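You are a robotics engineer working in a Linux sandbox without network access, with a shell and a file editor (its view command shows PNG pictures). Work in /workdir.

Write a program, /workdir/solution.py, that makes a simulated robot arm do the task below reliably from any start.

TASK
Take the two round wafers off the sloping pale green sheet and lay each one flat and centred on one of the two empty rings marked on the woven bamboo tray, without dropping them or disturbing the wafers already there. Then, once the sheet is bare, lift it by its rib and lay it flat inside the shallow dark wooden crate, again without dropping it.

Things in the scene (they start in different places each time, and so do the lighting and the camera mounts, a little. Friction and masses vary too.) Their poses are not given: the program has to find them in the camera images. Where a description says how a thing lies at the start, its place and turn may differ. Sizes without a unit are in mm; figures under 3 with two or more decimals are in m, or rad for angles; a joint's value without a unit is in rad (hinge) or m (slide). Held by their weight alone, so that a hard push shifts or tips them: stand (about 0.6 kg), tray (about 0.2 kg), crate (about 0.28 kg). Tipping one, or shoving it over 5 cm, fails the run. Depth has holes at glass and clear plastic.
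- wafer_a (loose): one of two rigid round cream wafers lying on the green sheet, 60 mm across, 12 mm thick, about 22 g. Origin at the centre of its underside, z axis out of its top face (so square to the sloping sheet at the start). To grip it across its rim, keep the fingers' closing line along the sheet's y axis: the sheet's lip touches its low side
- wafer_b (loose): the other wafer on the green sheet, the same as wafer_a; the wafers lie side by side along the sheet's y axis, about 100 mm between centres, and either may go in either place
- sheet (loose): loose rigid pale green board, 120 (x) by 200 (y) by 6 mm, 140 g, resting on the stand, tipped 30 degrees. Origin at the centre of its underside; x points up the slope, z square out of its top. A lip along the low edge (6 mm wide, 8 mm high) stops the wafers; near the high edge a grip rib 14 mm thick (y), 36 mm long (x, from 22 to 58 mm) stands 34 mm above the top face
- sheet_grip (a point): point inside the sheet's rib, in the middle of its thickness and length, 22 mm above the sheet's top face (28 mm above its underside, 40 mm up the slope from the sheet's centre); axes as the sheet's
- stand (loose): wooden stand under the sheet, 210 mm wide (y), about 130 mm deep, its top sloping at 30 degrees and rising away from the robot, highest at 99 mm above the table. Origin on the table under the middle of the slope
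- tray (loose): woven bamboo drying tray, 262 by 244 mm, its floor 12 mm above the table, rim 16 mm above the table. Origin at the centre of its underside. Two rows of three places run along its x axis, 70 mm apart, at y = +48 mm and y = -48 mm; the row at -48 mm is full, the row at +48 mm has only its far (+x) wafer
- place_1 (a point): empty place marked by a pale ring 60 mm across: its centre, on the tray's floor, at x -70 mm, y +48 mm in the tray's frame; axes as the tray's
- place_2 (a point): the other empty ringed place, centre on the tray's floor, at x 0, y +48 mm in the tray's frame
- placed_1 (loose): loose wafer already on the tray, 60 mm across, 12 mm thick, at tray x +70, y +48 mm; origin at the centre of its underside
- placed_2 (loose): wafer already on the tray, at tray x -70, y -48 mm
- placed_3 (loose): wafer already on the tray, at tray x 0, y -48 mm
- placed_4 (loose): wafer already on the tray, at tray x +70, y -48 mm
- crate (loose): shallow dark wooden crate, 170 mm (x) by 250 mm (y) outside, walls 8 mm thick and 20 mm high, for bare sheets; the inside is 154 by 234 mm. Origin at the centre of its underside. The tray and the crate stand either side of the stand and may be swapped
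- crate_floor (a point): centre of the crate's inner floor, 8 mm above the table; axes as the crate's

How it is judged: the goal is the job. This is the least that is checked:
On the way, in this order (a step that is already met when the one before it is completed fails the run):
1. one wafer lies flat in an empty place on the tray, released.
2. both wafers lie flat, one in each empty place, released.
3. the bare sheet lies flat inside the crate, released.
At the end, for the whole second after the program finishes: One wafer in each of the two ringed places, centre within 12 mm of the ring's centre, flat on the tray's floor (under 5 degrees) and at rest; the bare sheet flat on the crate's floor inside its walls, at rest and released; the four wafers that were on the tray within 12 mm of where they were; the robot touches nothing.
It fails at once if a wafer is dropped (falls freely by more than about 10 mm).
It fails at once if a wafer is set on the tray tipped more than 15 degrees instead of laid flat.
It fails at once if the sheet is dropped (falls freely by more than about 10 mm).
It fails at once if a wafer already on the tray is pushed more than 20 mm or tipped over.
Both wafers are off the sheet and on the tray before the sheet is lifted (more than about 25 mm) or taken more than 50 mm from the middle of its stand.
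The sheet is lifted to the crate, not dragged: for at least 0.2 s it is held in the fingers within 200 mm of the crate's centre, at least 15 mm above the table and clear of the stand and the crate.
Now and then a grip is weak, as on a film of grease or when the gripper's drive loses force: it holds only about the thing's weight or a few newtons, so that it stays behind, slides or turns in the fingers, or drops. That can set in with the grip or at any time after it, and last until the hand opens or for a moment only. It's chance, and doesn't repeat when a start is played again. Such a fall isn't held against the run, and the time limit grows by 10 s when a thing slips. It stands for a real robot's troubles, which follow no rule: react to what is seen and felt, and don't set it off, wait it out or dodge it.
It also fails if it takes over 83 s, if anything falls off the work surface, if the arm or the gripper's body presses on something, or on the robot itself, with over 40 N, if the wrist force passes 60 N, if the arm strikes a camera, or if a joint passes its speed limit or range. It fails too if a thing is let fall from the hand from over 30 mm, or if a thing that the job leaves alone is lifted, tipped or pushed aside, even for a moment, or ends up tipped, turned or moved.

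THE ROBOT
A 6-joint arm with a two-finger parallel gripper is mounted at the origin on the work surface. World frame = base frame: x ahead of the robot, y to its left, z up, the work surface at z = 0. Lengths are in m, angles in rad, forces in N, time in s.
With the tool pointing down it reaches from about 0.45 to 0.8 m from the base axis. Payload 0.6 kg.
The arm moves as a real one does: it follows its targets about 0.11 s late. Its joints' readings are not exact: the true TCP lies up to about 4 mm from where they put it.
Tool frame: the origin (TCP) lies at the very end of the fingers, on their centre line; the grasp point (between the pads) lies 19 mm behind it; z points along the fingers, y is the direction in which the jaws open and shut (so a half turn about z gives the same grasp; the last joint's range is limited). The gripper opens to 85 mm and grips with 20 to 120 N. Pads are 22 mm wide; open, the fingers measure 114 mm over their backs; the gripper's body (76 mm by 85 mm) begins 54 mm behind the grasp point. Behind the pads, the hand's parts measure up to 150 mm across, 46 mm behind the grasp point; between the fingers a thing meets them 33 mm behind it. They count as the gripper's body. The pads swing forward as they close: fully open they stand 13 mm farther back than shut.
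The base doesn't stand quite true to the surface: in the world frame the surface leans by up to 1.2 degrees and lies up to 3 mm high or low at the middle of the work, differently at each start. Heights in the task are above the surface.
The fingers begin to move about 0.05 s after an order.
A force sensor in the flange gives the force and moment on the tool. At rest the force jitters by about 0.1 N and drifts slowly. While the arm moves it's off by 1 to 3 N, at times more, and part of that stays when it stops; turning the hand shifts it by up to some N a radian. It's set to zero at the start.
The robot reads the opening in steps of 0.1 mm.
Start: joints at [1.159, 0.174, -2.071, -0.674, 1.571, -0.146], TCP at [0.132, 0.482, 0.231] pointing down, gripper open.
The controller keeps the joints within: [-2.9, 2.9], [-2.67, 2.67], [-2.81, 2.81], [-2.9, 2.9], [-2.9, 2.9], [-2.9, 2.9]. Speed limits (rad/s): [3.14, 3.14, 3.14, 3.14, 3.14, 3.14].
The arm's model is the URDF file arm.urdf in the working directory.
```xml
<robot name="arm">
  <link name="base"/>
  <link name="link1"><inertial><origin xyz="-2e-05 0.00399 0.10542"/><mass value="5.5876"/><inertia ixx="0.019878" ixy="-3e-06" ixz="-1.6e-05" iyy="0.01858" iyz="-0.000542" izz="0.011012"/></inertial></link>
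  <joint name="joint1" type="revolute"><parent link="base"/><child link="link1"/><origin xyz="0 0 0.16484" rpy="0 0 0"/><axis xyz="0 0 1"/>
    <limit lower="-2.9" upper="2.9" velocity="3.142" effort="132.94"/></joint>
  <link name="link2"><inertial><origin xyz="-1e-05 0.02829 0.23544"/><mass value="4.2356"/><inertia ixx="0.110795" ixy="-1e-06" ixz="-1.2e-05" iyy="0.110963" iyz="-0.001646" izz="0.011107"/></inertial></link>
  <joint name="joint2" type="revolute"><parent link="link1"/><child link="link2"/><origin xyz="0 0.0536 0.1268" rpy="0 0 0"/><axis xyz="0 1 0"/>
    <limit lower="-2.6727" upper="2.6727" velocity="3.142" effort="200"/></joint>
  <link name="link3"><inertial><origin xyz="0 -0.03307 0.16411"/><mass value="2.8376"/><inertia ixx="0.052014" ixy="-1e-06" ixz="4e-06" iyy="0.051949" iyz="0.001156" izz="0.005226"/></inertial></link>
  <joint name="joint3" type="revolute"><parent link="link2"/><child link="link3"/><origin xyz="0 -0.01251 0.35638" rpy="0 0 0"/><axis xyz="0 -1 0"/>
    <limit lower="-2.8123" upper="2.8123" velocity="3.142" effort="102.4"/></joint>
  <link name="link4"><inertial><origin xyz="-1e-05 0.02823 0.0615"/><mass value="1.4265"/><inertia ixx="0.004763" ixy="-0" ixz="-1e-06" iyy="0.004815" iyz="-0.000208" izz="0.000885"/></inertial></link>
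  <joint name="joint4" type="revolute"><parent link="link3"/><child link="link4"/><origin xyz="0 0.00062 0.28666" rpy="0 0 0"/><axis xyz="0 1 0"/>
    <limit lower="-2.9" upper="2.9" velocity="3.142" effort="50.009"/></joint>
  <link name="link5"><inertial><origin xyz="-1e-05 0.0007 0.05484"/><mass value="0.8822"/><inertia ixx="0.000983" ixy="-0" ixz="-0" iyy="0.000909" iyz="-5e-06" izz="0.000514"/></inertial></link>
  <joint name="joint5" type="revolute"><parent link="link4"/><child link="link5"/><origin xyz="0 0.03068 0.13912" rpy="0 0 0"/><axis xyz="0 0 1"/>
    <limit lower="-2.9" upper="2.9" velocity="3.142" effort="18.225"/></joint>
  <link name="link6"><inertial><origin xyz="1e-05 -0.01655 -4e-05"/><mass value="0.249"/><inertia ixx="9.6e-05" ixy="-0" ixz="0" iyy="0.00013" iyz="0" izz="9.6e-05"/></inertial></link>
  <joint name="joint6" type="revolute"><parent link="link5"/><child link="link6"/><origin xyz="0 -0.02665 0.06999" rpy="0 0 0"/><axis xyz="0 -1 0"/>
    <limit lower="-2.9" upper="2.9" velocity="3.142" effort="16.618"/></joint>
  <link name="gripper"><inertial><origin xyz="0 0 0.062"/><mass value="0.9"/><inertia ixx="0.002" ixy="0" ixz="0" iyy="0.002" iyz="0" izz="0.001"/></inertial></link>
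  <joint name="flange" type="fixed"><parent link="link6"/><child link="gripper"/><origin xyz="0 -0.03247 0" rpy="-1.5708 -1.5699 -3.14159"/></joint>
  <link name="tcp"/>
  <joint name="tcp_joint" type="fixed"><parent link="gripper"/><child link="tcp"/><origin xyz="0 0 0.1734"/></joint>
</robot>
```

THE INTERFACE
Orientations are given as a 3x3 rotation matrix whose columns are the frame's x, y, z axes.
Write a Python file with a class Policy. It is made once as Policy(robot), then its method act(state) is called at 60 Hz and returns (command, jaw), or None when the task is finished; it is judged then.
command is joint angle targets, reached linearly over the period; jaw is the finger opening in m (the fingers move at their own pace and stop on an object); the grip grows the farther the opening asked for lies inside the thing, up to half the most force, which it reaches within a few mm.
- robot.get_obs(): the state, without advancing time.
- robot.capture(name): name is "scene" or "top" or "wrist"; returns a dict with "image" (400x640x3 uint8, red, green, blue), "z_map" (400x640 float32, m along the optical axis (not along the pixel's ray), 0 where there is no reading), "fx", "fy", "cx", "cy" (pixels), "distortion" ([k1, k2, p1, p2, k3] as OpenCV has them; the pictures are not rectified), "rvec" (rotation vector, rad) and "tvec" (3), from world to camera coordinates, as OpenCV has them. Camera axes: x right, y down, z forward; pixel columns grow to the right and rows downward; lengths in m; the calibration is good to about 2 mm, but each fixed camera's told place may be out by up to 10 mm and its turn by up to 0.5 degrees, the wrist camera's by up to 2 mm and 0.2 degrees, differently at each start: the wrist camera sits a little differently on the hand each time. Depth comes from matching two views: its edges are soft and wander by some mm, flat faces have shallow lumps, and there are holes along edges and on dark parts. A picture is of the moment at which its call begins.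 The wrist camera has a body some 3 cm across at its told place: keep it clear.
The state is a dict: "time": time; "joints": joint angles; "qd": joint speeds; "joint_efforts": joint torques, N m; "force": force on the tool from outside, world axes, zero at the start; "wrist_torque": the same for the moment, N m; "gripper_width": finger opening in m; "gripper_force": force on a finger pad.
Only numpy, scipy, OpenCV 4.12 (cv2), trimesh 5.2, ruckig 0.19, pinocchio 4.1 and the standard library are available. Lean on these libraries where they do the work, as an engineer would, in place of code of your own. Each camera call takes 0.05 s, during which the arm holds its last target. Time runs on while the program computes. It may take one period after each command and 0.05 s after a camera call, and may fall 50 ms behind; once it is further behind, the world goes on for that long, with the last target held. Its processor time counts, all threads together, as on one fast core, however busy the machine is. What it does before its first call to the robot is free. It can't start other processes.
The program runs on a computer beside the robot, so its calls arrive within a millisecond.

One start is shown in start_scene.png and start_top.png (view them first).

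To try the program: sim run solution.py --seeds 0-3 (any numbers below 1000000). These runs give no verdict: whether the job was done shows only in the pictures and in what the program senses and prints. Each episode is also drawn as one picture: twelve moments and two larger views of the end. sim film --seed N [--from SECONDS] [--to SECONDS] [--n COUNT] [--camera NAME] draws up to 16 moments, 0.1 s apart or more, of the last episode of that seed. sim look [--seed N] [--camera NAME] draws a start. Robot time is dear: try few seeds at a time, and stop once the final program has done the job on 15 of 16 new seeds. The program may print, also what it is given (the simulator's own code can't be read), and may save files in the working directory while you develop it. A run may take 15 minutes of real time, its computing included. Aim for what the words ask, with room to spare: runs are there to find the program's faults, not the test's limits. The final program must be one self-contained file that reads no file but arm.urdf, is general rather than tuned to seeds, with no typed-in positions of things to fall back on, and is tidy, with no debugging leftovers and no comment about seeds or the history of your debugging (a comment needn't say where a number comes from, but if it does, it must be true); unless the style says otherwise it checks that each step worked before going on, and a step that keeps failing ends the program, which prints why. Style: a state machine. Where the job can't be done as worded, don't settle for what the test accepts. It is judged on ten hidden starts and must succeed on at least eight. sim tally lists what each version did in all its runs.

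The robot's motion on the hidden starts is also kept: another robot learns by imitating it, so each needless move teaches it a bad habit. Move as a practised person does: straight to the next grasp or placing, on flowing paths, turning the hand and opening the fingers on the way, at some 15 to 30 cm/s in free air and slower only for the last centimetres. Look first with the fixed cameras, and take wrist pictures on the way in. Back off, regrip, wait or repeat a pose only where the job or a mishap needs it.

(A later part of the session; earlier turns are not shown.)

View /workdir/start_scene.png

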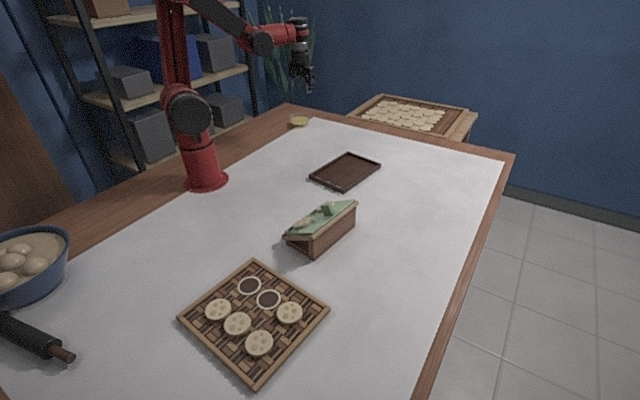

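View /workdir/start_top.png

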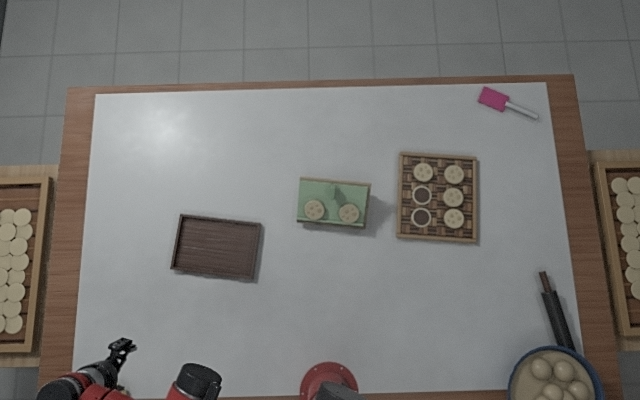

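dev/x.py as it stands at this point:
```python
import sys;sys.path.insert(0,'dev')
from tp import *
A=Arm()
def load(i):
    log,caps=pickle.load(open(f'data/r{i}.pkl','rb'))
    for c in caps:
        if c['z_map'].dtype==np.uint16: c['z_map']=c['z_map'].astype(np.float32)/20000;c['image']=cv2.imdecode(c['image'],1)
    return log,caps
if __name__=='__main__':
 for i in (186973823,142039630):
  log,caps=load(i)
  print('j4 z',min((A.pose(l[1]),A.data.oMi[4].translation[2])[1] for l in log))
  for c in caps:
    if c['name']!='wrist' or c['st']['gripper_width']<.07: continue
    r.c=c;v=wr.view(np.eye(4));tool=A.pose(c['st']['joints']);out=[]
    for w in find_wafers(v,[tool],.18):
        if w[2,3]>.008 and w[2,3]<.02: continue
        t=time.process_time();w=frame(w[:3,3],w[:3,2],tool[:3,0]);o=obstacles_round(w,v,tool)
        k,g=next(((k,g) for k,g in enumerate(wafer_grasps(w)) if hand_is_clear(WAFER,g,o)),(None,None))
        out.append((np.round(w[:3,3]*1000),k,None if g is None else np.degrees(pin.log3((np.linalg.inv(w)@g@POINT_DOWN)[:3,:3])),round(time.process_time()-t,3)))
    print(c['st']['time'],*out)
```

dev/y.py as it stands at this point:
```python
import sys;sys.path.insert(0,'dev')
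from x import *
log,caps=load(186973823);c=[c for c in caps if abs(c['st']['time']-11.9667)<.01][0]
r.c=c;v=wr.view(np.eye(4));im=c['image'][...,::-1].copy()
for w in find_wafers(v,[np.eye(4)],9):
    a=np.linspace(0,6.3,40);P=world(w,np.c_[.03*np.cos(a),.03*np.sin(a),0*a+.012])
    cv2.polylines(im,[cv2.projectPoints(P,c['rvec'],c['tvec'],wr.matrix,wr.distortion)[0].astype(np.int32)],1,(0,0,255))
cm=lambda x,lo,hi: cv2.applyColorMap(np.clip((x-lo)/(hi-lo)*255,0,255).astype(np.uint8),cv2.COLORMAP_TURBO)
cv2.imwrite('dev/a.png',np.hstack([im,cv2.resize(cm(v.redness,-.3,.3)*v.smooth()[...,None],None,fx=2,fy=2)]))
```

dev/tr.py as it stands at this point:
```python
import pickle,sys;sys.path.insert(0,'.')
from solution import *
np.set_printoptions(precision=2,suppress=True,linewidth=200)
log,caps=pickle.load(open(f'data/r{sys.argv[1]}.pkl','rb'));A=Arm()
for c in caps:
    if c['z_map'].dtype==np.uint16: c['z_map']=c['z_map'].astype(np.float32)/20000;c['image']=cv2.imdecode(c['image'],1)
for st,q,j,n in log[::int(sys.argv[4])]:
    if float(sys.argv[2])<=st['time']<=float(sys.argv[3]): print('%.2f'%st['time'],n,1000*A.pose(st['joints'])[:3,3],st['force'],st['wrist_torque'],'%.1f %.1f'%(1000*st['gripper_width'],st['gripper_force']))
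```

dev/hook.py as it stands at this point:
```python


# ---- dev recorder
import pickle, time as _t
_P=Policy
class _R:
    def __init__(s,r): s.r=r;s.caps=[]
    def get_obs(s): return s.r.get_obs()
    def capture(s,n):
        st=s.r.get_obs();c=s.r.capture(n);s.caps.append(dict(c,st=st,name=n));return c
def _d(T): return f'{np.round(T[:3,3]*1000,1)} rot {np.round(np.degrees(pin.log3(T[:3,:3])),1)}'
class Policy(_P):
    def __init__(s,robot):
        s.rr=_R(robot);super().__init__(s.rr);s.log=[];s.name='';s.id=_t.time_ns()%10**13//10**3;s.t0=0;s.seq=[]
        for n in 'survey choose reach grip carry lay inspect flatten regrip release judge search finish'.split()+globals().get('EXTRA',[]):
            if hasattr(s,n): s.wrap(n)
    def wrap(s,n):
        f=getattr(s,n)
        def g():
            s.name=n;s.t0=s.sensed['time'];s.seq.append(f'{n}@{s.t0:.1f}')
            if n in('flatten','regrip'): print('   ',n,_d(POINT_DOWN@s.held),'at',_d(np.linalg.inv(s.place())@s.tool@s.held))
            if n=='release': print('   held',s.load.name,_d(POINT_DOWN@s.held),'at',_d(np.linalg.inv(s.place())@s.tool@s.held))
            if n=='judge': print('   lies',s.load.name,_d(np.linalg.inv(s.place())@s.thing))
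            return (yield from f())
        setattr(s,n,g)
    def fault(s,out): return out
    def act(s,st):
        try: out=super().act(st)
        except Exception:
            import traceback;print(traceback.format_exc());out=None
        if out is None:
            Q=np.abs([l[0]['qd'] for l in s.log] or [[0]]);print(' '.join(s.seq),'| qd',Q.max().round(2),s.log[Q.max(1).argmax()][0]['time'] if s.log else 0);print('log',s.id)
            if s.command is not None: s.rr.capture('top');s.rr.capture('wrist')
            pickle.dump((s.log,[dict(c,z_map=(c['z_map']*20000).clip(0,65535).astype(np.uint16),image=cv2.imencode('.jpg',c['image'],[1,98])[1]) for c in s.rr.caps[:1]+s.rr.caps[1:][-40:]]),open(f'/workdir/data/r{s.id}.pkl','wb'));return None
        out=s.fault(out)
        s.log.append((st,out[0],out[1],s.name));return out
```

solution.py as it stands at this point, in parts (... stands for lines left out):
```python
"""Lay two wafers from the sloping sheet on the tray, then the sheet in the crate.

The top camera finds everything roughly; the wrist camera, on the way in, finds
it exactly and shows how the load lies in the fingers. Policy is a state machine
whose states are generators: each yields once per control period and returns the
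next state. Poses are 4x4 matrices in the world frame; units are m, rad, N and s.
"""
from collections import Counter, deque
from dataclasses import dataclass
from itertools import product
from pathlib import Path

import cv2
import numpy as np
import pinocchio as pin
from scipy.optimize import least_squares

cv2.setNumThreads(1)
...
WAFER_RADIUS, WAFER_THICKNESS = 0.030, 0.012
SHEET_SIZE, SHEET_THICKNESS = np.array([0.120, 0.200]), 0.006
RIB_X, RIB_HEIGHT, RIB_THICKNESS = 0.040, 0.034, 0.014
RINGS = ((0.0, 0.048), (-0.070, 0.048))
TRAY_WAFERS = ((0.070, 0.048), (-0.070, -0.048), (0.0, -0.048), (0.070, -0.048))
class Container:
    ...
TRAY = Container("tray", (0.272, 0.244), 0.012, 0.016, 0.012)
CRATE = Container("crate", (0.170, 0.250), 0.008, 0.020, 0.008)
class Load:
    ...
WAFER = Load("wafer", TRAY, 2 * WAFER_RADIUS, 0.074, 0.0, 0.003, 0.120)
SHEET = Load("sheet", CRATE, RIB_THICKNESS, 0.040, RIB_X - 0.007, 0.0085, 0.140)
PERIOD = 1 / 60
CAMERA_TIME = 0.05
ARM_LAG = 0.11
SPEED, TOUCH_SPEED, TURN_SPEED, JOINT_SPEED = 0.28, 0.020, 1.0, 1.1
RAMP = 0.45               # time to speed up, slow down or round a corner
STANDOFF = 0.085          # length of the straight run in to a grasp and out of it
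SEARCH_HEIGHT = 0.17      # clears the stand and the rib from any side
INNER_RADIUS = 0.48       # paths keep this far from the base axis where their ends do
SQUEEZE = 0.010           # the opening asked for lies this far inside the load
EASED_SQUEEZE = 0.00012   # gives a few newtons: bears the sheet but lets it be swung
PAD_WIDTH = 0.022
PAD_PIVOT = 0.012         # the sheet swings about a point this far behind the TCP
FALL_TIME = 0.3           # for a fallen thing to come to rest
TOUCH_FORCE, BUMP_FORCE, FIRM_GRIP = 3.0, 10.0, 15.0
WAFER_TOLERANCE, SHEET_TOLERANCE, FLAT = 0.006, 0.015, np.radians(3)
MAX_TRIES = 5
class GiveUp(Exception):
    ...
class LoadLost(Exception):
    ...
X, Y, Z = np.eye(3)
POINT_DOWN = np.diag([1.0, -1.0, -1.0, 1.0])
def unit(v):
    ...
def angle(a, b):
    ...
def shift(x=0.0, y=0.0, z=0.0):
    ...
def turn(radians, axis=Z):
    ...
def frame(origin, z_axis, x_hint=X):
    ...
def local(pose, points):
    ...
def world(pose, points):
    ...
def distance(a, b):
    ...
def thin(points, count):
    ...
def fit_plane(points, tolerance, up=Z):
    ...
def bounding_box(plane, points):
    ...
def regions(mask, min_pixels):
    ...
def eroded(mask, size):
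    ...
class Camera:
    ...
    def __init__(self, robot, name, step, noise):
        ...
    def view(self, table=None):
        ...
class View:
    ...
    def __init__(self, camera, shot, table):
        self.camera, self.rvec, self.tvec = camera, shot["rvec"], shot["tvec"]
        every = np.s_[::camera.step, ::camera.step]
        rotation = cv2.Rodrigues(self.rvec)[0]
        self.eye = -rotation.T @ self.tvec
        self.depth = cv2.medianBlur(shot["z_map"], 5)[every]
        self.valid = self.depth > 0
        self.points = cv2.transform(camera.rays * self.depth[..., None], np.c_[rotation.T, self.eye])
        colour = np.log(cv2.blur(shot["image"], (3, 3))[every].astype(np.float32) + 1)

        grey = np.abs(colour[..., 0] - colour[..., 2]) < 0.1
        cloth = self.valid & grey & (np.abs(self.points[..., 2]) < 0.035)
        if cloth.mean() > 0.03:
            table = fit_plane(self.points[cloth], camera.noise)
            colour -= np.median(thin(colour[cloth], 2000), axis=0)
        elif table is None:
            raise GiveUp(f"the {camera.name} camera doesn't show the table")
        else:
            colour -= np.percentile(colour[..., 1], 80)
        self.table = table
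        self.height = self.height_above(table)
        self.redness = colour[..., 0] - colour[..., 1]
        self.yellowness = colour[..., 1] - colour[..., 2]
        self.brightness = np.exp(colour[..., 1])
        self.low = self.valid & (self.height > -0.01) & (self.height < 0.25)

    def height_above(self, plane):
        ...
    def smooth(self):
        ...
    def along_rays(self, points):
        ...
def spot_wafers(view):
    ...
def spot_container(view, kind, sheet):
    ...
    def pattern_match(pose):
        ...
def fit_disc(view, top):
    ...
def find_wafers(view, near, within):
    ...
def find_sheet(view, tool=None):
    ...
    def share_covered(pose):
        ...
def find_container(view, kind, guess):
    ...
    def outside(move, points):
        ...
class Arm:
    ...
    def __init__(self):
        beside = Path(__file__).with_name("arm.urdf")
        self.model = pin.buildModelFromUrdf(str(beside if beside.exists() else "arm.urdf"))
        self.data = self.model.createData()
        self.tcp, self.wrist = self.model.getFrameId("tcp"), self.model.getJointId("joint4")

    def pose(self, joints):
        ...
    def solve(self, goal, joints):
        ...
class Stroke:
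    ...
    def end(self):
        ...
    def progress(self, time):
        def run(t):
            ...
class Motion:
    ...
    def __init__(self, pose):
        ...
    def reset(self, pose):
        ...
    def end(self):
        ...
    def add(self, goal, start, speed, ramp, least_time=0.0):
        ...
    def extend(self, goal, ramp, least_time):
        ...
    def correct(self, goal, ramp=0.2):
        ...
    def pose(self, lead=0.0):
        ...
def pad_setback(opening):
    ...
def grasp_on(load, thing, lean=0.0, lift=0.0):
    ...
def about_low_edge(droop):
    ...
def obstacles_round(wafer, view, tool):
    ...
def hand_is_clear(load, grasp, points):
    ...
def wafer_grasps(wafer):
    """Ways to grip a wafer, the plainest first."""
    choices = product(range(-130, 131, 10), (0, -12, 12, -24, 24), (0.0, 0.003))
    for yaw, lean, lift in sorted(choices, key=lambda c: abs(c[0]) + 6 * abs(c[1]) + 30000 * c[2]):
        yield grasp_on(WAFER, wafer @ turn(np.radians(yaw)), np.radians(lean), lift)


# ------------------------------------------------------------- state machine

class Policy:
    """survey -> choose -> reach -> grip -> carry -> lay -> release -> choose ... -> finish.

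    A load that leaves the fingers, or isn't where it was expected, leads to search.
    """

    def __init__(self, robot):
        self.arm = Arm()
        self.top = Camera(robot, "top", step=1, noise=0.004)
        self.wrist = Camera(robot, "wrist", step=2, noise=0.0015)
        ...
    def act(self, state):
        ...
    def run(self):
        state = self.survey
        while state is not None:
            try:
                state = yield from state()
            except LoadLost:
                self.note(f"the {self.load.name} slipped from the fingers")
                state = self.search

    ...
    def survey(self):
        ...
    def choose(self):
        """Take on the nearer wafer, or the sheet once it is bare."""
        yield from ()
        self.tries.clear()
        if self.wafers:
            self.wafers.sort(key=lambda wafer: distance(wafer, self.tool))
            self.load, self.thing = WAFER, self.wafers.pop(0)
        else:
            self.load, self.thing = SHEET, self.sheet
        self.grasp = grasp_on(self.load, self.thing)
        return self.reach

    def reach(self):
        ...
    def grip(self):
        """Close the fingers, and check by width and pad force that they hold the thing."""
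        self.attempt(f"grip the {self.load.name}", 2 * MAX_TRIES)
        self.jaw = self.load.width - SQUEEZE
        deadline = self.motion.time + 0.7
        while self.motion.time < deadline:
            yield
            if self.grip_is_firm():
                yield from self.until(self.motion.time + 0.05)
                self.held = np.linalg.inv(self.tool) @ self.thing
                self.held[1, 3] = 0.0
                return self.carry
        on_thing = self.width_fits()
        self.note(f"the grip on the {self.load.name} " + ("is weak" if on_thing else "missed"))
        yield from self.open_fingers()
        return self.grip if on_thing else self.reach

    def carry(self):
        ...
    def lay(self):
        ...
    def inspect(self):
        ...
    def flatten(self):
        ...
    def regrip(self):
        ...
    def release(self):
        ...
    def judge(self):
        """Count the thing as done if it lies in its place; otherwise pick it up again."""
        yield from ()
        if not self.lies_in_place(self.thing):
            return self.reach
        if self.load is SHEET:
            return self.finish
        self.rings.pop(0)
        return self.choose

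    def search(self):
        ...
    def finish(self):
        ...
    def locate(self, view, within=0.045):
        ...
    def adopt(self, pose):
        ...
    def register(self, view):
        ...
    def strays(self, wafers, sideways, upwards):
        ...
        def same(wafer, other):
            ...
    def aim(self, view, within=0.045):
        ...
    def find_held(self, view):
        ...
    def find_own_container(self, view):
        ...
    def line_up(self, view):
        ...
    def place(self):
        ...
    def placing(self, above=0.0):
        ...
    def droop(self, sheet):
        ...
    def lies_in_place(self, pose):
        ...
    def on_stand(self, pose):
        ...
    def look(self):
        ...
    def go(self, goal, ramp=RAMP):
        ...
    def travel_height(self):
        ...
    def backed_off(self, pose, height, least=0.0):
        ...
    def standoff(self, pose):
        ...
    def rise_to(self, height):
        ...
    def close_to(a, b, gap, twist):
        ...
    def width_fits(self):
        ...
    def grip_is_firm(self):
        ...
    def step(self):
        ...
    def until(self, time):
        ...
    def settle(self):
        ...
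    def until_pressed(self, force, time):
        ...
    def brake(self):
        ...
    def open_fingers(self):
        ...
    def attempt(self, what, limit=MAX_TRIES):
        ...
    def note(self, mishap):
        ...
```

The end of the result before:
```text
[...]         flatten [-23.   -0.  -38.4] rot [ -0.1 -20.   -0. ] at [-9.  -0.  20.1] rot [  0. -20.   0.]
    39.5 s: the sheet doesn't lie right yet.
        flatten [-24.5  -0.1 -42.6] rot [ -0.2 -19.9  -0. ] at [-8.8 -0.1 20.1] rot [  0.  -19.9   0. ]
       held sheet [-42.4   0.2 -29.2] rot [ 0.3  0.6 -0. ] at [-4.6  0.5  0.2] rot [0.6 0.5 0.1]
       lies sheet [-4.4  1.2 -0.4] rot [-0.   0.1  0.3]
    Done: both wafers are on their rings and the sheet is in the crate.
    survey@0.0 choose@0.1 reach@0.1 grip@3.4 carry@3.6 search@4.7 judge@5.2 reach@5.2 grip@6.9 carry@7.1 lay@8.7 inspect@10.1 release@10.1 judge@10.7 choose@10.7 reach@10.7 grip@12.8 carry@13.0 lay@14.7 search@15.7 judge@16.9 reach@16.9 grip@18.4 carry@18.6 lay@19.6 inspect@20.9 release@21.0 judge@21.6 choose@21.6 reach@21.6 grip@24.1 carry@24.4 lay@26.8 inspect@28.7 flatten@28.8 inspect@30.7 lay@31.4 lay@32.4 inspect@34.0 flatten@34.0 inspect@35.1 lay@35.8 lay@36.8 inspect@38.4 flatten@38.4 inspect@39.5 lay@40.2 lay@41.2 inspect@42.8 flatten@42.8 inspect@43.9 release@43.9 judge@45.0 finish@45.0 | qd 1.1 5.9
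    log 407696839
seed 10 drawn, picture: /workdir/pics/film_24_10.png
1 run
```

```bash
cd /workdir; cat > dev/y.py <<'E'
import sys;sys.path.insert(0,'dev')
from x import *
log,caps=load(407696839);G=None;ims=[]
r.c=caps[0];v=top.view();G=spot_container(v,CRATE,find_sheet(v))
for c in caps:
    if c['st']['time']<26 or c['name']!='wrist':continue
    r.c=c;v=wr.view(np.eye(4));tool=A.pose(c['st']['joints']);C=find_container(v,CRATE,G)
    if C is not None:G=C
    s=find_sheet(v,tool);Cc=G@turn(np.pi*(G[0,0]<0))@shift(z=.008)
    f=lambda T:(T[:3,3]*1000,np.degrees(pin.log3(T[:3,:3])))
    print(c['st']['time'],C is not None,*f(np.linalg.inv(Cc)@s),'held',*f(POINT_DOWN@np.linalg.inv(tool)@s),'tcp',local(Cc,tool[:3,3])*1000,'edge',local(Cc,world(s,np.array([-.06,0,0])))*1000)
E
python3 dev/y.py; python3 dev/tr.py 407696839 28.5 30.8 8; sim film --seed 10 --from 26 --to 32 --n 16
```

```text
26.2333 False [ 64.8 -63.8 124.4] [-0.2 -7.9 -0.3] held [-32.1   0.   -9.6] [ 0. -0.  0.] tcp [ 95.3 -64.  138.3] edge [  5.4 -63.6 116.2]
26.8333 True [ 40.4   4.3 101.9] [ -0.4 -51.4  -1.6] held [  4.5  -0.  -31.4] [ -0.  -51.3  -0. ] tcp [ 35.9   4.2 133.3] edge [ 3.   5.6 55.1]
27.8 True [-14.1   0.2 120.1] [  0.3 -58.5   0.1] held [ 11.2   0.  -31.8] [  0.1 -58.3   0. ] tcp [-25.5   0.1 151.9] edge [-45.4   0.3  68.9]
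28.75 True [-27.6   0.1  50.7] [  0.1 -57.9  -0. ] held [ 10.6   0.  -31.9] [  0.  -57.7   0. ] tcp [-38.4   0.1  82.5] edge [-59.5   0.2  -0.1]
30.7333 True [-5.2  0.8 34.9] [-0.6 -0.2 -0. ] held [-36.    0.2  16.9] [-0.6  0.1  0. ] tcp [30.9  0.6 18.2] edge [-65.2   0.8  34.6]
31.4167 True [ 7.6  1.2 16.9] [  0.1 -16.4  -0.1] held [-24.   -0.  -26.6] [ -0. -16.  -0.] tcp [31.4  1.2 43.7] edge [-50.    1.3  -0. ]
32.2 True [ 9.7  0.2 30.8] [ -0.  -31.2  -0.1] held [-12.6  -0.  -34.8] [ -0.  -31.1  -0. ] tcp [22.2  0.2 65.6] edge [-41.6   0.3  -0.3]
32.8333 True [ 1.4  0.  25.7] [ -0.  -25.7  -0. ] held [-16.9  -0.  -34.1] [ -0.  -25.7  -0. ] tcp [18.3  0.  59.8] edge [-52.7   0.1  -0.3]
34.0333 True [-9.5 -0.2 21.3] [ -0.  -21.1   0. ] held [-20.5  -0.  -33.7] [ -0.  -21.1  -0. ] tcp [11.  -0.2 55. ] edge [-65.5  -0.3  -0.3]
35.1167 True [-7.4  0.3 33.6] [-0.2  0.9 -0. ] held [-38.3   0.1  11.9] [-0.3  0.9  0. ] tcp [30.9  0.3 21.7] edge [-67.4   0.3  34.5]
35.8 True [ 4.4  0.7 14.8] [  0.  -14.5  -0. ] held [-26.8  -0.  -32. ] [ -0.1 -14.3  -0. ] tcp [31.2  0.7 46.9] edge [-53.7   0.7  -0.2]
36.5833 True [10.1  0.  28.9] [  0.  -29.1  -0.1] held [-15.4  -0.  -40.3] [ -0.1 -29.1  -0. ] tcp [25.5  0.  69.3] edge [-42.3   0.1  -0.3]
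37.2167 True [ 2.3 -0.  24.4] [ -0.  -24.2  -0. ] held [-19.4  -0.1 -39.2] [ -0.1 -24.2  -0. ] tcp [21.7 -0.  63.5] edge [-52.5   0.   -0.2]
38.4167 True [-9.1 -0.2 20.2] [  0.  -19.9   0. ] held [-23.   -0.  -38.4] [ -0.1 -20.   -0. ] tcp [13.9 -0.2 58.6] edge [-65.5  -0.2  -0.3]
39.5 True [-6.2  0.2 33.8] [-0.5  1.1  0.2] held [-40.6   0.1   7.8] [-0.6  1.2  0. ] tcp [34.4  0.2 26.1] edge [-66.2   0.   35. ]
40.1833 True [ 5.1  0.6 14.2] [ -0.  -13.9   0. ] held [-29.1  -0.1 -36.7] [ -0.2 -13.8  -0. ] tcp [34.2  0.6 51. ] edge [-53.1   0.5  -0.2]
40.9667 True [11.   0.1 28.5] [ -0.  -28.7  -0.2] held [-16.9  -0.1 -44.8] [ -0.2 -28.6  -0.1] tcp [27.9  0.  73.4] edge [-41.6   0.3  -0.3]
41.6 True [ 3.2  0.1 24.2] [ -0.  -24.   -0.1] held [-21.   -0.1 -43.5] [ -0.2 -24.   -0. ] tcp [24.2  0.  67.6] edge [-51.6   0.1  -0.2]
42.8 True [-8.8 -0.3 20.2] [  0. -20.   0.] held [-24.5  -0.1 -42.6] [ -0.2 -20.   -0. ] tcp [15.7 -0.3 62.7] edge [-65.2  -0.3  -0.3]
43.8833 True [-5.7  0.2 33.8] [-1.3  1.1  0.1] held [-43.    0.1   4.5] [-1.6  1.2  0. ] tcp [37.4  0.2 29.4] edge [-65.7   0.1  34.9]
45.0 True [-3.7 -0.3 -0.5] [-0.   0.1  0.1] held [ -41.    -0.5 -113.7] [-0.2  0.2  0. ] tcp [ 37.3  -0.2 113.2] edge [-63.7  -0.4  -0.4]
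45.2167 True [-3.9 -0.5 -0.5] [-0.   0.1  0. ] held [ -40.8   -0.4 -113.5] [-0.2  0.   0. ] tcp [ 37.1  -0.4 113. ] edge [-63.9  -0.5  -0.4]
28.62 lay [419.84 314.13  97.84] [ 1.24  1.16 -1.1 ] [-0.04  0.03  0.01] 13.9 60.0
28.75 flatten [420.91 314.31  96.27] [ 1.4  -0.35  3.75] [-0.31 -0.01  0.01] 13.9 60.0
28.93 flatten [420.79 314.43  96.09] [1.76 1.14 2.13] [-0.01 -0.06  0.  ] 13.9 60.0
29.07 flatten [422.39 314.52  95.62] [0.93 0.36 1.4 ] [-0.2   0.09  0.01] 13.9 60.0
29.20 flatten [429.67 313.98  93.19] [0.96 0.5  1.51] [-0.14  0.05  0.01] 13.9 60.0
29.33 flatten [438.   313.35  89.64] [1.   1.24 0.86] [-0.07  0.01  0.01] 13.9 60.0
29.47 flatten [445.89 312.66  85.41] [1.79 1.28 0.67] [-0.06 -0.02 -0.01] 13.9 60.0
29.60 flatten [452.99 311.91  80.27] [1.15 0.62 0.2 ] [-0.07  0.    0.01] 13.9 60.0
29.73 flatten [459.7  311.36  74.64] [ 1.28  0.66 -0.74] [-0.07  0.01  0.01] 13.9 60.0
29.87 flatten [466.31 311.06  68.81] [ 1.25  1.29 -0.43] [-0.09  0.07 -0.01] 13.9 60.0
30.00 flatten [472.47 310.86  62.59] [1.   0.58 0.03] [-0.08  0.07  0.02] 13.9 60.0
30.13 flatten [477.83 310.57  55.62] [ 1.62  1.09 -0.47] [-0.09  0.05  0.  ] 13.9 60.0
30.27 flatten [482.55 310.35  48.21] [ 1.24  0.77 -0.18] [-0.12  0.05  0.01] 13.9 60.0
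30.40 flatten [486.39 310.19  40.33] [ 0.92  1.47 -0.48] [-0.1   0.02  0.01] 13.9 60.0
30.53 flatten [488.89 309.85  33.06] [ 1.72  1.38 -0.97] [-0.05  0.01  0.01] 13.9 60.0
30.67 flatten [489.86 309.82  30.65] [ 0.94  1.12 -0.73] [-0.07  0.08  0.  ] 13.9 60.0
picture: /workdir/pics/part_1_10.png
```

```bash
cd /workdir; python3 - <<'E'
s=open('solution.py').read()
a='''        grey = np.abs(colour[..., 0] - colour[..., 2]) < 0.1
'''
assert a in s
s=s.replace(a,'''        grey = (np.abs(colour[..., 0] - colour[..., 1]) < 0.07) & (np.abs(colour[..., 1] - colour[..., 2]) < 0.09)
''')
open('solution.py','w').write(s)
E
python3 dev/y.py | sed -n 4,6p
cat > dev/z.py <<'E'
import sys;sys.path.insert(0,'dev')
from x import *
np.set_printoptions(precision=3)
for f in sorted(glob.glob('data/r*.pkl')):
    log,caps=load(f[6:-4]);W=[];Tb=[];fr=[]
    for c in caps:
        r.c=c;cam=wr if c['name']=='wrist' else top;v=cam.view(np.eye(4))
        col=np.log(cv2.blur(c['image'],(3,3))[::cam.step,::cam.step].astype(np.float32)+1)
        wb=[np.median(col[...,0]-col[...,1]-v.redness),np.median(col[...,1]-col[...,2]-v.yellowness)]
        if cam is top: tw=wb;continue
        if np.allclose(v.table,np.eye(4)): fr.append(c['st']['time']);continue
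        W.append(wb);Tb.append([*np.degrees(v.table[:2,2]),1000*local(v.table,np.array([.55,0,0]))[2]])
    if W: print(f,np.array(tw),np.min(W,0),np.max(W,0),'table spread',np.ptp(Tb,axis=0),'none',fr)
E
python3 dev/z.py
```

```text
28.75 True [-27.6   0.3  50.7] [  0.1 -57.9   0. ] held [ 10.6   0.  -31.9] [  0.  -57.6   0. ] tcp [-38.4   0.2  82.5] edge [-59.5   0.3  -0.1]
30.7333 True [-2.6  0.6  0.7] [ 0. -1. -0.] held [-33.5  -0.  -17.3] [-0.  -0.8 -0. ] tcp [30.9  0.6 18.2] edge [-62.5   0.7  -0.4]
31.4167 True [ 7.6  1.3 16.9] [  0.1 -16.4  -0.1] held [-24.   -0.  -26.6] [ -0. -16.  -0.] tcp [31.4  1.2 43.7] edge [-50.    1.3  -0.1]
data/r142039630.pkl [-0.019 -0.006] [ 0.022 -0.017] [ 0.039 -0.004] table spread [0.075 0.22  1.236] none []
data/r186973823.pkl [-0.013  0.006] [ 0.013 -0.007] [0.031 0.   ] table spread [0.118 0.069 2.459] none []
data/r305740794.pkl [-0.013  0.   ] [ 0.013 -0.007] [0.035 0.   ] table spread [0.165 0.228 2.176] none []
data/r358635089.pkl [0.    0.006] [ 0.019 -0.007] [0.036 0.007] table spread [0.032 0.231 1.247] none []
data/r407696839.pkl [-0.014 -0.007] [0.018 0.   ] [0.03 0.01] table spread [0.079 0.208 1.271] none []
data/r54874860.pkl [-0.019 -0.006] [ 0.022 -0.013] [0.038 0.   ] table spread [0.157 0.306 1.332] none []
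data/r9594136.pkl [-0.012  0.   ] [ 0.016 -0.013] [0.031 0.   ] table spread [0.073 0.22  2.3  ] none []
data/r9679491.pkl [-0.012  0.   ] [ 0.022 -0.023] [ 0.035 -0.011] table spread [0.07  0.312 1.171] none []
data/r9679505.pkl [-0.018  0.   ] [ 0.018 -0.02 ] [ 0.035 -0.009] table spread [0.104 0.29  1.017] none []
data/r9679506.pkl [-0.007 -0.014] [ 0.018 -0.016] [ 0.028 -0.005] table spread [0.089 0.201 2.293] none []
data/r9683379.pkl [-0.019 -0.006] [ 0.013 -0.007] [0.029 0.   ] table spread [0.083 0.194 2.029] none []
data/r9703294.pkl [-0.02  -0.007] [ 0.037 -0.008] [ 0.037 -0.008] table spread [0. 0. 0.] none []
data/r97376697.pkl [-0.013 -0.006] [ 0.007 -0.013] [0.02 0.  ] table spread [0.153 0.256 1.398] none []
data/r9983156480.pkl [-0.026  0.006] [ 0.018 -0.013] [0.035 0.   ] table spread [0.049 0.277 1.014] none []
```

```bash
cd /workdir; python3 - <<'E'
s=open('solution.py').read()
def rep(a,b,n=1):
    global s
    assert s.count(a)==n,a
    s=s.replace(a,b)
rep('''        beside = Path(__file__).with_name("arm.urdf")
        self.model = pin.buildModelFromUrdf(str(beside if beside.exists() else "arm.urdf"))
''','''        self.model = pin.buildModelFromUrdf("arm.urdf")
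''')
rep('from pathlib import Path\n','from types import GeneratorType\n')
rep('        yield from ()\n','',2)
rep('''                state = yield from state()
''','''                state = state()
                if isinstance(state, GeneratorType):
                    state = yield from state
''')
rep('''whose states are generators: each yields once per control period and returns the
next state. Poses''','''whose states return the next state; those that take time yield once per control
period. Poses''')
rep('''    """survey -> choose -> reach -> grip -> carry -> lay -> release -> choose ... -> finish.

    A load that leaves the fingers, or isn't where it was expected, leads to search.
''','''    """survey, then for each thing: choose, reach, grip, carry, lay, inspect, release, judge; then finish.

    A load that slips as it is lifted is laid back down, which leads to regrip. A sheet that
    has turned in the fingers leads to flatten. A load that has left the fingers, or isn't
    where it was expected, leads to search.
''')
rep('self.motion.time + 0.7','self.motion.time + 0.5')
open('solution.py','w').write(s)
h=open('dev/hook.py').read().replace("return (yield from f())","return f()");open('dev/hook.py','w').write(h)
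E
cat > dev/ring.py <<'E'
import sys;sys.path.insert(0,'dev')
from x import *
for f in sorted(glob.glob('data/r*.pkl')):
    log,caps=load(f[6:-4]);r.c=caps[0];v=top.view();S=find_sheet(v);G=spot_container(v,TRAY,S);out=[]
    for c in caps[1:14]:
        if c['name']!='wrist' or not .05<c['st']['gripper_width']<.06: continue
        r.c=c;v=wr.view(np.eye(4));T=find_container(v,TRAY,G)
        if T is None: continue
        g=np.arange(-.04,.0401,.0005);xx,yy=np.meshgrid(g,g,indexing='ij');P=world(T,np.dstack([xx,yy+.048,0*xx+.012]))
        px=cv2.projectPoints(P.reshape(-1,3),c['rvec'],c['tvec'],wr.matrix,wr.distortion)[0].reshape(*xx.shape,2).astype(np.float32)
        im=cv2.remap(c['image'][...,1].astype(np.float32),px[...,0],px[...,1],1)
        R=np.hypot(xx,yy)[16:-16,16:-16];t=((R>.0255)&(R<.03)).astype(np.float32)
        m=cv2.matchTemplate(im,t,cv2.TM_CCOEFF_NORMED)
        if m.max()>.6: out.append((np.array(np.unravel_index(m.argmax(),m.shape))-16)/2)
    print(f,*out)
E
python3 dev/ring.py; awk 'length>120' solution.py; sed -n '20,85p;430,900p' solution.py
```

```text
data/r142039630.pkl [0.5 1. ] [0.5 0.5] [-0.5  0. ]
data/r186973823.pkl [0.5 1.5] [0.5 0.5]
data/r305740794.pkl [1.5 0.5]
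data/r358635089.pkl [1.5 2. ] [0.5 0.5]
data/r407696839.pkl
data/r54874860.pkl [0.5 0. ] [-0.5  0. ]
data/r9594136.pkl [-0.5  0. ] [1.  0.5]
data/r9679491.pkl [0.5 0.5]
data/r9679505.pkl [0.5 0.5] [0.  0.5]
data/r9679506.pkl [ 0.  -0.5]
data/r9683379.pkl [-0.5  0. ]
data/r9703294.pkl
data/r97376697.pkl [-0.5  0. ]
data/r9983156480.pkl [1.  0.5]
# The things, as the task describes them. Their origins are on their undersides.
WAFER_RADIUS, WAFER_THICKNESS = 0.030, 0.012
SHEET_SIZE, SHEET_THICKNESS = np.array([0.120, 0.200]), 0.006
RIB_X, RIB_HEIGHT, RIB_THICKNESS = 0.040, 0.034, 0.014
RINGS = ((0.0, 0.048), (-0.070, 0.048))
TRAY_WAFERS = ((0.070, 0.048), (-0.070, -0.048), (0.0, -0.048), (0.070, -0.048))


@dataclass(frozen=True)
class Container:
    """A shallow rectangular thing with a rim, standing on the table."""
    name: str
    size: tuple
    floor: float
    rim_height: float
    rim_width: float


# The tray's size is that of its rim's outer edge as the cameras show it.
TRAY = Container("tray", (0.272, 0.244), 0.012, 0.016, 0.012)
CRATE = Container("crate", (0.170, 0.250), 0.008, 0.020, 0.008)


@dataclass(frozen=True)
class Load:
    """A kind of thing to be moved, and how it is handled."""
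    name: str
    container: Container
    width: float          # between the pads when gripped
    opening: float        # of the fingers around it
    grip_x: float         # where it is gripped, along its own x axis
    tip_height: float     # of the fingertips above its underside
    travel_height: float  # of the TCP above the table, to pass the stand


WAFER = Load("wafer", TRAY, 2 * WAFER_RADIUS, 0.074, 0.0, 0.003, 0.120)
SHEET = Load("sheet", CRATE, RIB_THICKNESS, 0.040, RIB_X - 0.007, 0.0085, 0.140)

PERIOD = 1 / 60
CAMERA_TIME = 0.05
ARM_LAG = 0.11
SPEED, TOUCH_SPEED, TURN_SPEED, JOINT_SPEED = 0.28, 0.020, 1.0, 1.1
RAMP = 0.45               # time to speed up, slow down or round a corner
STANDOFF = 0.085          # length of the straight run in to a grasp and out of it
SEARCH_HEIGHT = 0.17      # clears the stand and the rib from any side
INNER_RADIUS = 0.48       # paths keep this far from the base axis where their ends do
SQUEEZE = 0.010           # the opening asked for lies this far inside the load
EASED_SQUEEZE = 0.00012   # gives a few newtons: bears the sheet but lets it be swung
PAD_WIDTH = 0.022
PAD_PIVOT = 0.012         # the sheet swings about a point this far behind the TCP
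FALL_TIME = 0.3           # for a fallen thing to come to rest
TOUCH_FORCE, BUMP_FORCE, FIRM_GRIP = 3.0, 10.0, 15.0
WAFER_TOLERANCE, SHEET_TOLERANCE, FLAT = 0.006, 0.015, np.radians(3)
MAX_TRIES = 5


class GiveUp(Exception):
    """The job can't be carried on; the message says why."""


class LoadLost(Exception):
    """The fingers no longer hold the load."""


# ------------------------------------------------------------------ geometry

    def reset(self, pose):
        self.origin, self.goal, self.strokes, self.corner = pose, pose, [], self.time

    @property
    def end(self):
        return max([self.time] + [stroke.end for stroke in self.strokes])

    def add(self, goal, start, speed, ramp, least_time=0.0):
        move = goal[:3, 3] - self.goal[:3, 3]
        rotation = pin.log3(goal[:3, :3] @ self.goal[:3, :3].T)
        # A chord that would cut in towards the base, folding the elbow shut, bows outwards.
        ends = np.array([self.goal[:3, 3], goal[:3, 3]]) * (1, 1, 0)
        middle = ends.mean(0)
        bow = unit(middle) * max(0.0, min(*np.linalg.norm(ends, axis=1), INNER_RADIUS) - np.linalg.norm(middle))
        length = np.hypot(np.linalg.norm(move), 3 * np.linalg.norm(bow))
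        duration = max(ramp, least_time, length / speed, np.linalg.norm(rotation) / TURN_SPEED)
        self.strokes.append(Stroke(move, bow, rotation, start, ramp, start + duration))
        self.goal = goal
        return self.strokes[-1]

    def extend(self, goal, ramp, least_time):
        """Go on to `goal`, setting off as the last leg begins to brake."""
        stroke = self.add(goal, max(self.time, self.corner), SPEED, ramp, least_time)
        self.corner = stroke.braking
        return stroke

    def correct(self, goal, ramp=0.2):
        """Shift the end of the path to `goal`, beginning now; after a big shift the next leg waits."""
        stroke = self.add(goal, self.time, SPEED / 2, ramp)
        if stroke.braking > self.time + ramp:
            self.corner = max(self.corner, stroke.braking)

    def pose(self, lead=0.0):
        pose = self.origin.copy()
        for stroke in self.strokes:
            share = stroke.progress(self.time + lead)
            pose[:3, 3] += share * stroke.move + 4 * share * (1 - share) * stroke.bow
            pose[:3, :3] = pin.exp3(share * stroke.rotation) @ pose[:3, :3]
        return pose


# ------------------------------------------------------------------ grasping

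def pad_setback(opening):
    """How far behind the TCP the fingertips are: they swing on links, 13 mm back when wide open."""
    return 0.0572 - np.sqrt(0.0575 ** 2 - (opening / 2 - 0.0055) ** 2)


def grasp_on(load, thing, lean=0.0, lift=0.0):
    """The TCP pose that grips the thing from above, closing along its y axis and leaning about it."""
    tips = shift(load.grip_x, 0, load.tip_height + lift + PAD_WIDTH / 2 * abs(np.sin(lean)))
    return thing @ tips @ turn(lean, Y) @ POINT_DOWN @ shift(z=pad_setback(load.width))


def about_low_edge(droop):
    """The sheet's move, in its own frame, that tips it up about its low edge."""
    return shift(x=-SHEET_SIZE[0] / 2) @ turn(-droop, Y) @ shift(x=SHEET_SIZE[0] / 2)


def obstacles_round(wafer, view, tool):
    """The points seen round a wafer, less the hand, the wafer and the smear behind steep edges."""
    steep = cv2.morphologyEx(view.depth, cv2.MORPH_GRADIENT, np.ones((3, 3))) > 0.012
    points = view.points[view.valid & ~steep]
    points = points[np.linalg.norm(points - wafer[:3, 3], axis=1) < 0.16]
    points = local(wafer, points[local(tool, points)[:, 2] > 0.005])
    points = points[points[:, 2] > WAFER.tip_height]
    eye = local(wafer, view.eye)
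    on_top_plane = eye + (points - eye) * (WAFER_THICKNESS - eye[2]) / (points[:, 2:] - eye[2])
    own = (np.linalg.norm(on_top_plane[:, :2], axis=1) < WAFER_RADIUS + 0.005) & (points[:, 2] < 0.015)
    return world(wafer, points[~own])


def hand_is_clear(load, grasp, points):
    """Whether the open hand gets to this grasp without meeting more than a stray few of the points."""
    x, y, z = local(grasp, points).T
    back = -z - pad_setback(load.width)
    fingers = (np.abs(x) < 0.014) & (np.abs(y) < load.opening / 2 + 0.015) & (back > 0)
    links = (np.abs(x) < 0.023) & (np.abs(y) < load.opening / 2 + 0.040) & (back > 0.036)
    body = (np.abs(x) < 0.043) & (np.abs(y) < 0.050) & (back > 0.062)
    camera = (x > 0) & (x < 0.110) & (np.abs(y) < 0.035) & (back > 0.110)
    return np.count_nonzero(fingers | links | body | camera) < 5


def wafer_grasps(wafer):
    """Ways to grip a wafer, the plainest first."""
    choices = product(range(-130, 131, 10), (0, -12, 12, -24, 24), (0.0, 0.003))
    for yaw, lean, lift in sorted(choices, key=lambda c: abs(c[0]) + 6 * abs(c[1]) + 30000 * c[2]):
        yield grasp_on(WAFER, wafer @ turn(np.radians(yaw)), np.radians(lean), lift)


# ------------------------------------------------------------- state machine

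class Policy:
    """survey, then for each thing: choose, reach, grip, carry, lay, inspect, release, judge; then finish.

    A load that slips as it is lifted is laid back down, which leads to regrip. A sheet that
    has turned in the fingers leads to flatten. A load that has left the fingers, or isn't
    where it was expected, leads to search.
    """

    def __init__(self, robot):
        self.arm = Arm()
        self.top = Camera(robot, "top", step=1, noise=0.004)
        self.wrist = Camera(robot, "wrist", step=2, noise=0.0015)
        self.machine = self.run()
        self.tries = Counter()
        self.forces = deque(maxlen=20)
        self.sensed = self.tool = self.motion = self.home = self.command = self.jaw = None
        self.lead = 0.0

        self.table = self.stand = self.sheet = None
        self.containers = {}
        self.wafers = []          # those still to be picked up
        self.rings = list(RINGS)  # those still empty
        self.registered = False   # whether the top camera's offset has been taken out

        self.load = self.thing = None  # what is being moved, and where it was last seen lying
        self.grasp = None
        self.putting_back = False      # whether its place is, for now, where it was picked up
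        self.held = None               # the load's pose in the tool frame while it is gripped

    def act(self, state):
        self.sensed, self.tool = state, self.arm.pose(np.array(state["joints"]))
        self.forces.append(np.array(state["force"]))
        if self.motion is None:
            self.command, self.jaw = np.array(state["joints"]), state["gripper_width"]
            self.home, self.motion = self.tool, Motion(self.tool)
        self.motion.time += PERIOD
        try:
            next(self.machine)
            joints = self.arm.solve(self.motion.pose(PERIOD + self.lead), self.command)
            if joints is None:
                raise GiveUp("the path leaves the arm's reach")
        except StopIteration:
            return None
        except GiveUp as reason:
            print(f"Stopped at {state['time']:.1f} s: {reason}.")
            return None
        self.command = joints
        return joints, self.jaw

    def run(self):
        state = self.survey
        while state is not None:
            try:
                state = state()
                if isinstance(state, GeneratorType):
                    state = yield from state
            except LoadLost:
                self.note(f"the {self.load.name} slipped from the fingers")
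                state = self.search

    # States

    def survey(self):
        """Find everything roughly with the top camera."""
        self.attempt("find the sheet and its two wafers")
        view = self.top.view()
        yield
        sheet = find_sheet(view)
        if sheet is None:
            return self.survey
        self.wafers = [frame(wafer[:3, 3], sheet[:3, 2], sheet[:3, 0]) for wafer in spot_wafers(view)
                       if (np.abs(local(sheet, wafer[:3, 3])[:2]) < SHEET_SIZE / 2).all()]
        if len(self.wafers) != len(RINGS):
            return self.survey
        self.table, self.stand, self.sheet = view.table, sheet, sheet
        self.containers = {kind: spot_container(view, kind, sheet) for kind in (TRAY, CRATE)}
        return self.choose

    def choose(self):
        """Take on the nearer wafer, or the sheet once it is bare."""
        self.tries.clear()
        if self.wafers:
            self.wafers.sort(key=lambda wafer: distance(wafer, self.tool))
            self.load, self.thing = WAFER, self.wafers.pop(0)
        else:
            self.load, self.thing = SHEET, self.sheet
        self.grasp = grasp_on(self.load, self.thing)
        return self.reach

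    def reach(self):
        """Bring the open fingers round the thing, looking twice on the way in."""
        self.attempt(f"pick up the {self.load.name}")
        self.rise_to(self.travel_height())
        travel = self.go(self.standoff(self.grasp))
        yield from self.until(travel.start + RAMP / 2)
        self.jaw = self.load.opening
        yield from self.until(travel.braking - CAMERA_TIME)
        if not self.aim((yield from self.look())):
            yield from self.settle()
            if not self.aim((yield from self.look())):
                return self.search
        self.motion.correct(self.standoff(self.grasp), ramp=0.3)

        planned = self.grasp
        descent = self.go(self.grasp, ramp=0.5)
        yield from self.until(descent.start + 0.35)
        if self.aim((yield from self.look())) and not self.close_to(planned, self.grasp, 0.008, 0.2):
            yield from self.brake()
            return self.reach
        self.motion.correct(self.grasp)
        if (yield from self.until_pressed(BUMP_FORCE, self.motion.end)):
            self.note(f"the fingers bumped into something beside the {self.load.name}")
            return self.reach
        return self.grip

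    def grip(self):
        """Close the fingers, and check by width and pad force that they hold the thing."""
        self.attempt(f"grip the {self.load.name}", 2 * MAX_TRIES)
        self.jaw = self.load.width - SQUEEZE
        deadline = self.motion.time + 0.5
        while self.motion.time < deadline:
            yield
            if self.grip_is_firm():
                yield from self.until(self.motion.time + 0.05)
                self.held = np.linalg.inv(self.tool) @ self.thing
                self.held[1, 3] = 0.0
                return self.carry
        on_thing = self.width_fits()
        self.note(f"the grip on the {self.load.name} " + ("is weak" if on_thing else "missed"))
        yield from self.open_fingers()
        return self.grip if on_thing else self.reach

    def carry(self):
        """Lift the load clear and, if the grip holds, bring it over its place, levelling it on the way."""
        lift = self.go(shift(z=max(STANDOFF, self.travel_height() - self.grasp[2, 3])) @ self.grasp, ramp=0.5)
        as_gripped = self.held
        while self.motion.time < lift.braking - 2 * CAMERA_TIME and self.grip_is_firm():
            yield from self.step()
        if self.grip_is_firm():
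            self.find_held((yield from self.look()))
        if not (self.grip_is_firm() and self.close_to(as_gripped, self.held, 0.005, 0.05)):
            self.note(f"the {self.load.name} is slipping, so it goes back for a fresh grip")
            self.putting_back = True
            if distance(self.tool, self.grasp) < 0.004:
                self.motion.reset(self.grasp)
                yield from self.until(self.motion.time + 2 * ARM_LAG)
                return self.inspect
            yield from self.brake()
            return self.lay

        travel = self.go(self.standoff(self.placing()))
        yield from self.until(travel.braking - CAMERA_TIME)
        while not self.line_up((yield from self.look())):
            self.attempt(f"see the {self.load.name} over the {self.load.container.name}")
            yield from self.settle()
        self.motion.correct(self.standoff(self.placing()), ramp=0.3)
        return self.lay

    def lay(self):
        """Lower the load until it is felt to touch."""
        self.attempt(f"lay the {self.load.name} down", 2 * MAX_TRIES)
        gap, ramp = (0.002, 0.3) if self.putting_back else (0.007, 0.5)
        planned = self.placing(gap)
        descent = self.go(planned, ramp)
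        yield from self.until(descent.braking - 2 * CAMERA_TIME)
        self.line_up((yield from self.look()))
        if not self.close_to(planned, self.placing(gap), 0.015, 0.15):
            yield from self.brake()
            return self.lay
        self.motion.correct(self.placing(gap))
        arrival = self.motion.end
        self.motion.add(self.placing(above=-0.005), arrival - 0.3, TOUCH_SPEED, ramp=0.2)
        if not (yield from self.until_pressed(BUMP_FORCE, arrival - 0.1)):
            yield from self.until_pressed(TOUCH_FORCE, self.motion.end + ARM_LAG)
        return self.inspect

    def inspect(self):
        """Check that the load lies flat in its place before it is let go."""
        self.find_held((yield from self.look()))
        pose = self.tool @ self.held
        if self.lies_in_place(pose):
            return self.regrip if self.putting_back else self.release
        if self.load is SHEET and self.lies_in_place(pose @ about_low_edge(-self.droop(pose))):
            return self.flatten
        self.note(f"the {self.load.name} doesn't lie right yet")
        self.jaw = self.load.width - SQUEEZE
        yield from self.until(self.go(shift(z=0.025) @ self.tool, ramp=0.3).end)
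        self.line_up((yield from self.look()))
        self.go(self.placing(above=0.025), ramp=0.3)
        return self.lay

    def flatten(self):
        """Ease the grip and let a drooping sheet, standing on its low edge, swing flat between the pads."""
        self.attempt("bring the drooping sheet flat")
        self.jaw = SHEET.width - EASED_SQUEEZE
        start, sheet = self.tool, self.tool @ self.held
        pivot = world(start, -PAD_PIVOT * Z)
        swing = self.droop(sheet) + 0.02
        for part in np.linspace(0, swing, 2 + int(abs(swing) / 0.25))[1:]:
            moved = world(sheet @ about_low_edge(-part), local(sheet, pivot))
            self.go(shift(*(moved - pivot)) @ start, ramp=0.3)
        yield from self.until_pressed(BUMP_FORCE, self.motion.end + ARM_LAG)
        return self.inspect

    def regrip(self):
        """Open the fingers on a thing that has been put back, and square them up to it again."""
        lying = self.tool @ self.held
        self.grasp = lying @ np.linalg.inv(self.thing) @ self.grasp
        self.thing, self.putting_back = lying, False
        yield from self.open_fingers()
        self.go(self.grasp, ramp=0.2)
        yield from self.until_pressed(BUMP_FORCE, self.motion.end)
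        return self.grip

    def release(self):
        """Let go, and check on the way up that the thing has stayed in its place."""
        self.thing = self.tool @ self.held
        yield from self.open_fingers()
        if self.load is WAFER:
            rise = self.go(self.backed_off(self.tool, WAFER.travel_height))
            yield from self.until(rise.braking - CAMERA_TIME)
        else:
            yield from self.until(self.go(self.tool @ shift(z=-STANDOFF)).end)
        return self.judge if self.locate((yield from self.look())) else self.search

    def judge(self):
        """Count the thing as done if it lies in its place; otherwise pick it up again."""
        if not self.lies_in_place(self.thing):
            return self.reach
        if self.load is SHEET:
            return self.finish
        self.rings.pop(0)
        return self.choose

    def search(self):
        """Find a thing that has got away: from here, from higher up, then with the top camera."""
        self.attempt(f"find the {self.load.name} again")
        if self.held is not None:
            self.thing = self.tool @ self.held
        self.held, self.putting_back, self.jaw = None, False, self.load.opening
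        yield from self.brake()
        for height in (self.load.travel_height, 1.5 * SEARCH_HEIGHT):
            self.rise_to(height)
            yield from self.until(max(self.motion.end + ARM_LAG, self.motion.time + FALL_TIME))
            view = yield from self.look()
            self.find_own_container(view)
            if self.aim(view, within=np.inf):
                return self.judge

        for withdraw in (False, True):
            if withdraw:
                self.go(self.home)
                yield from self.settle()
            view = self.top.view(self.table)
            found = [find_sheet(view)] if self.load is SHEET else self.strays(spot_wafers(view), 0.035, 0.03)
            found = [pose for pose in found if pose is not None and distance(pose, self.stand) < 0.6]
            if found:
                self.adopt(min(found, key=lambda pose: distance(pose, self.thing)))
                return self.reach
        raise GiveUp(f"the {self.load.name} is nowhere to be seen in a pose that can be gripped")

    def finish(self):
        """Come to rest clear of everything."""
        yield from self.settle()
        print("Done: both wafers are on their rings and the sheet is in the crate.")
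        return None

    # What is known of the things

    def locate(self, view, within=0.045):
        """Update where the thing to be picked lies; False if the view doesn't show it."""
        if not self.registered:
            self.register(view)
        if self.load is SHEET:
            found = [find_sheet(view)]
        else:
            wafers = find_wafers(view, [self.thing, *self.wafers], within)
            self.wafers = [next((frame(seen[:3, 3], seen[:3, 2], waiting[:3, 0]) for seen in wafers
                                 if distance(seen, waiting) < 0.02), waiting) for waiting in self.wafers]
            found = self.strays(wafers, 0.025, 0.007)
        found = [pose for pose in found if pose is not None and distance(pose, self.thing) < within]
        if not found:
            return False
        self.adopt(min(found, key=lambda pose: distance(pose, self.thing)))
        return True

    def adopt(self, pose):
        """Take `pose` as the thing's. A wafer's x axis is free: as before, up the slope, or as it will be laid."""
        if self.load is WAFER:
            along = self.sheet if self.on_stand(pose) else self.containers[TRAY]
            pose = frame(pose[:3, 3], pose[:3, 2], (self.thing if distance(pose, self.thing) < 0.01 else along)[:3, 0])
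        self.thing, self.grasp = pose, grasp_on(self.load, pose)

    def register(self, view):
        """Take out the top camera's offset, as shown by the wrist camera's view of the sheet."""
        sheet = find_sheet(view)
        if sheet is not None:
            offset = shift(*(sheet[:3, 3] - self.sheet[:3, 3]))
            self.stand = self.sheet = sheet
            self.thing, *self.wafers = [frame((offset @ wafer)[:3, 3], sheet[:3, 2], sheet[:3, 0])
                                        for wafer in (self.thing, *self.wafers)]
            self.containers = {kind: offset @ pose for kind, pose in self.containers.items()}
            self.registered = True

    def strays(self, wafers, sideways, upwards):
        """Those of the wafers that are neither settled on the tray nor waiting their turn."""
        settled = [*TRAY_WAFERS, *(ring for ring in RINGS if ring not in self.rings)]
        known = [self.containers[TRAY] @ shift(*xy, TRAY.floor) for xy in settled] + self.wafers

        def same(wafer, other):
            offset = local(other, wafer[:3, 3])
            return np.hypot(*offset[:2]) < sideways and abs(offset[2]) < upwards

        return [wafer for wafer in wafers if not any(same(wafer, other) for other in known)]

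    def aim(self, view, within=0.045):
        """Update the thing and the grasp from a wrist view; False if it shows no way to grip it."""
        if not self.locate(view, within):
            return False
        if self.load is SHEET:
            return True
        obstacles = obstacles_round(self.thing, view, self.tool)
        for grasp in wafer_grasps(self.thing):
            if hand_is_clear(WAFER, grasp, obstacles) and self.arm.solve(grasp, self.command) is not None:
                self.thing, self.grasp = frame(self.thing[:3, 3], self.thing[:3, 2], grasp[:3, 0]), grasp
                return True
        self.attempt("find room for the fingers round the wafer", 3)
        return False

    def find_held(self, view):
        """Update how the load lies in the fingers; False if the view doesn't show that."""
        expected = self.tool @ self.held
        if self.load is SHEET:
            found, within = [find_sheet(view, self.tool)], 0.07
        else:
            found, within = find_wafers(view, [expected], 0.0), 0.015
        for pose in found:
            if pose is not None and distance(pose, expected) < within:
                x_axis = np.cross(pose[:3, 2], self.tool[:3, 1])
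                self.held = np.linalg.inv(self.tool) @ frame(pose[:3, 3], pose[:3, 2], x_axis)
                return True
        return False

    def find_own_container(self, view):
        """Update the pose of the load's container; False if the view doesn't show enough of it."""
        kind = self.load.container
        pose = find_container(view, kind, self.containers[kind])
        if pose is not None:
            self.containers[kind] = pose
        return pose is not None

    def line_up(self, view):
        """Update the load and its container from a wrist view; False unless both are seen."""
        return all([self.find_held(view), self.find_own_container(view)])

    def place(self):
        """Where the load is to lie."""
        if self.putting_back:
            return self.thing @ shift(x=0.002)  # just off the lip
        kind = self.load.container
        pose = self.containers[kind]
        if self.load is WAFER:
            return pose @ shift(*self.rings[0], kind.floor)
        return pose @ turn(np.pi * (pose[:3, 0] @ self.thing[:3, 0] < 0)) @ shift(z=kind.floor)

    def placing(self, above=0.0):
        """The TCP pose that holds the load level this far above its place.

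        A sheet that has turned too far for the wrist to make up comes down low edge first.
        """
        pose = self.place() @ shift(z=above)
        turned = np.arcsin((POINT_DOWN @ self.held)[2, 0])
        if self.load is SHEET and turned > np.radians(10):
            pose = pose @ about_low_edge(turned)
        elif abs(turned) > np.radians(40):
            raise GiveUp(f"the {self.load.name} has turned too far in the fingers to be laid flat")
        return pose @ np.linalg.inv(self.held)

    def droop(self, sheet):
```

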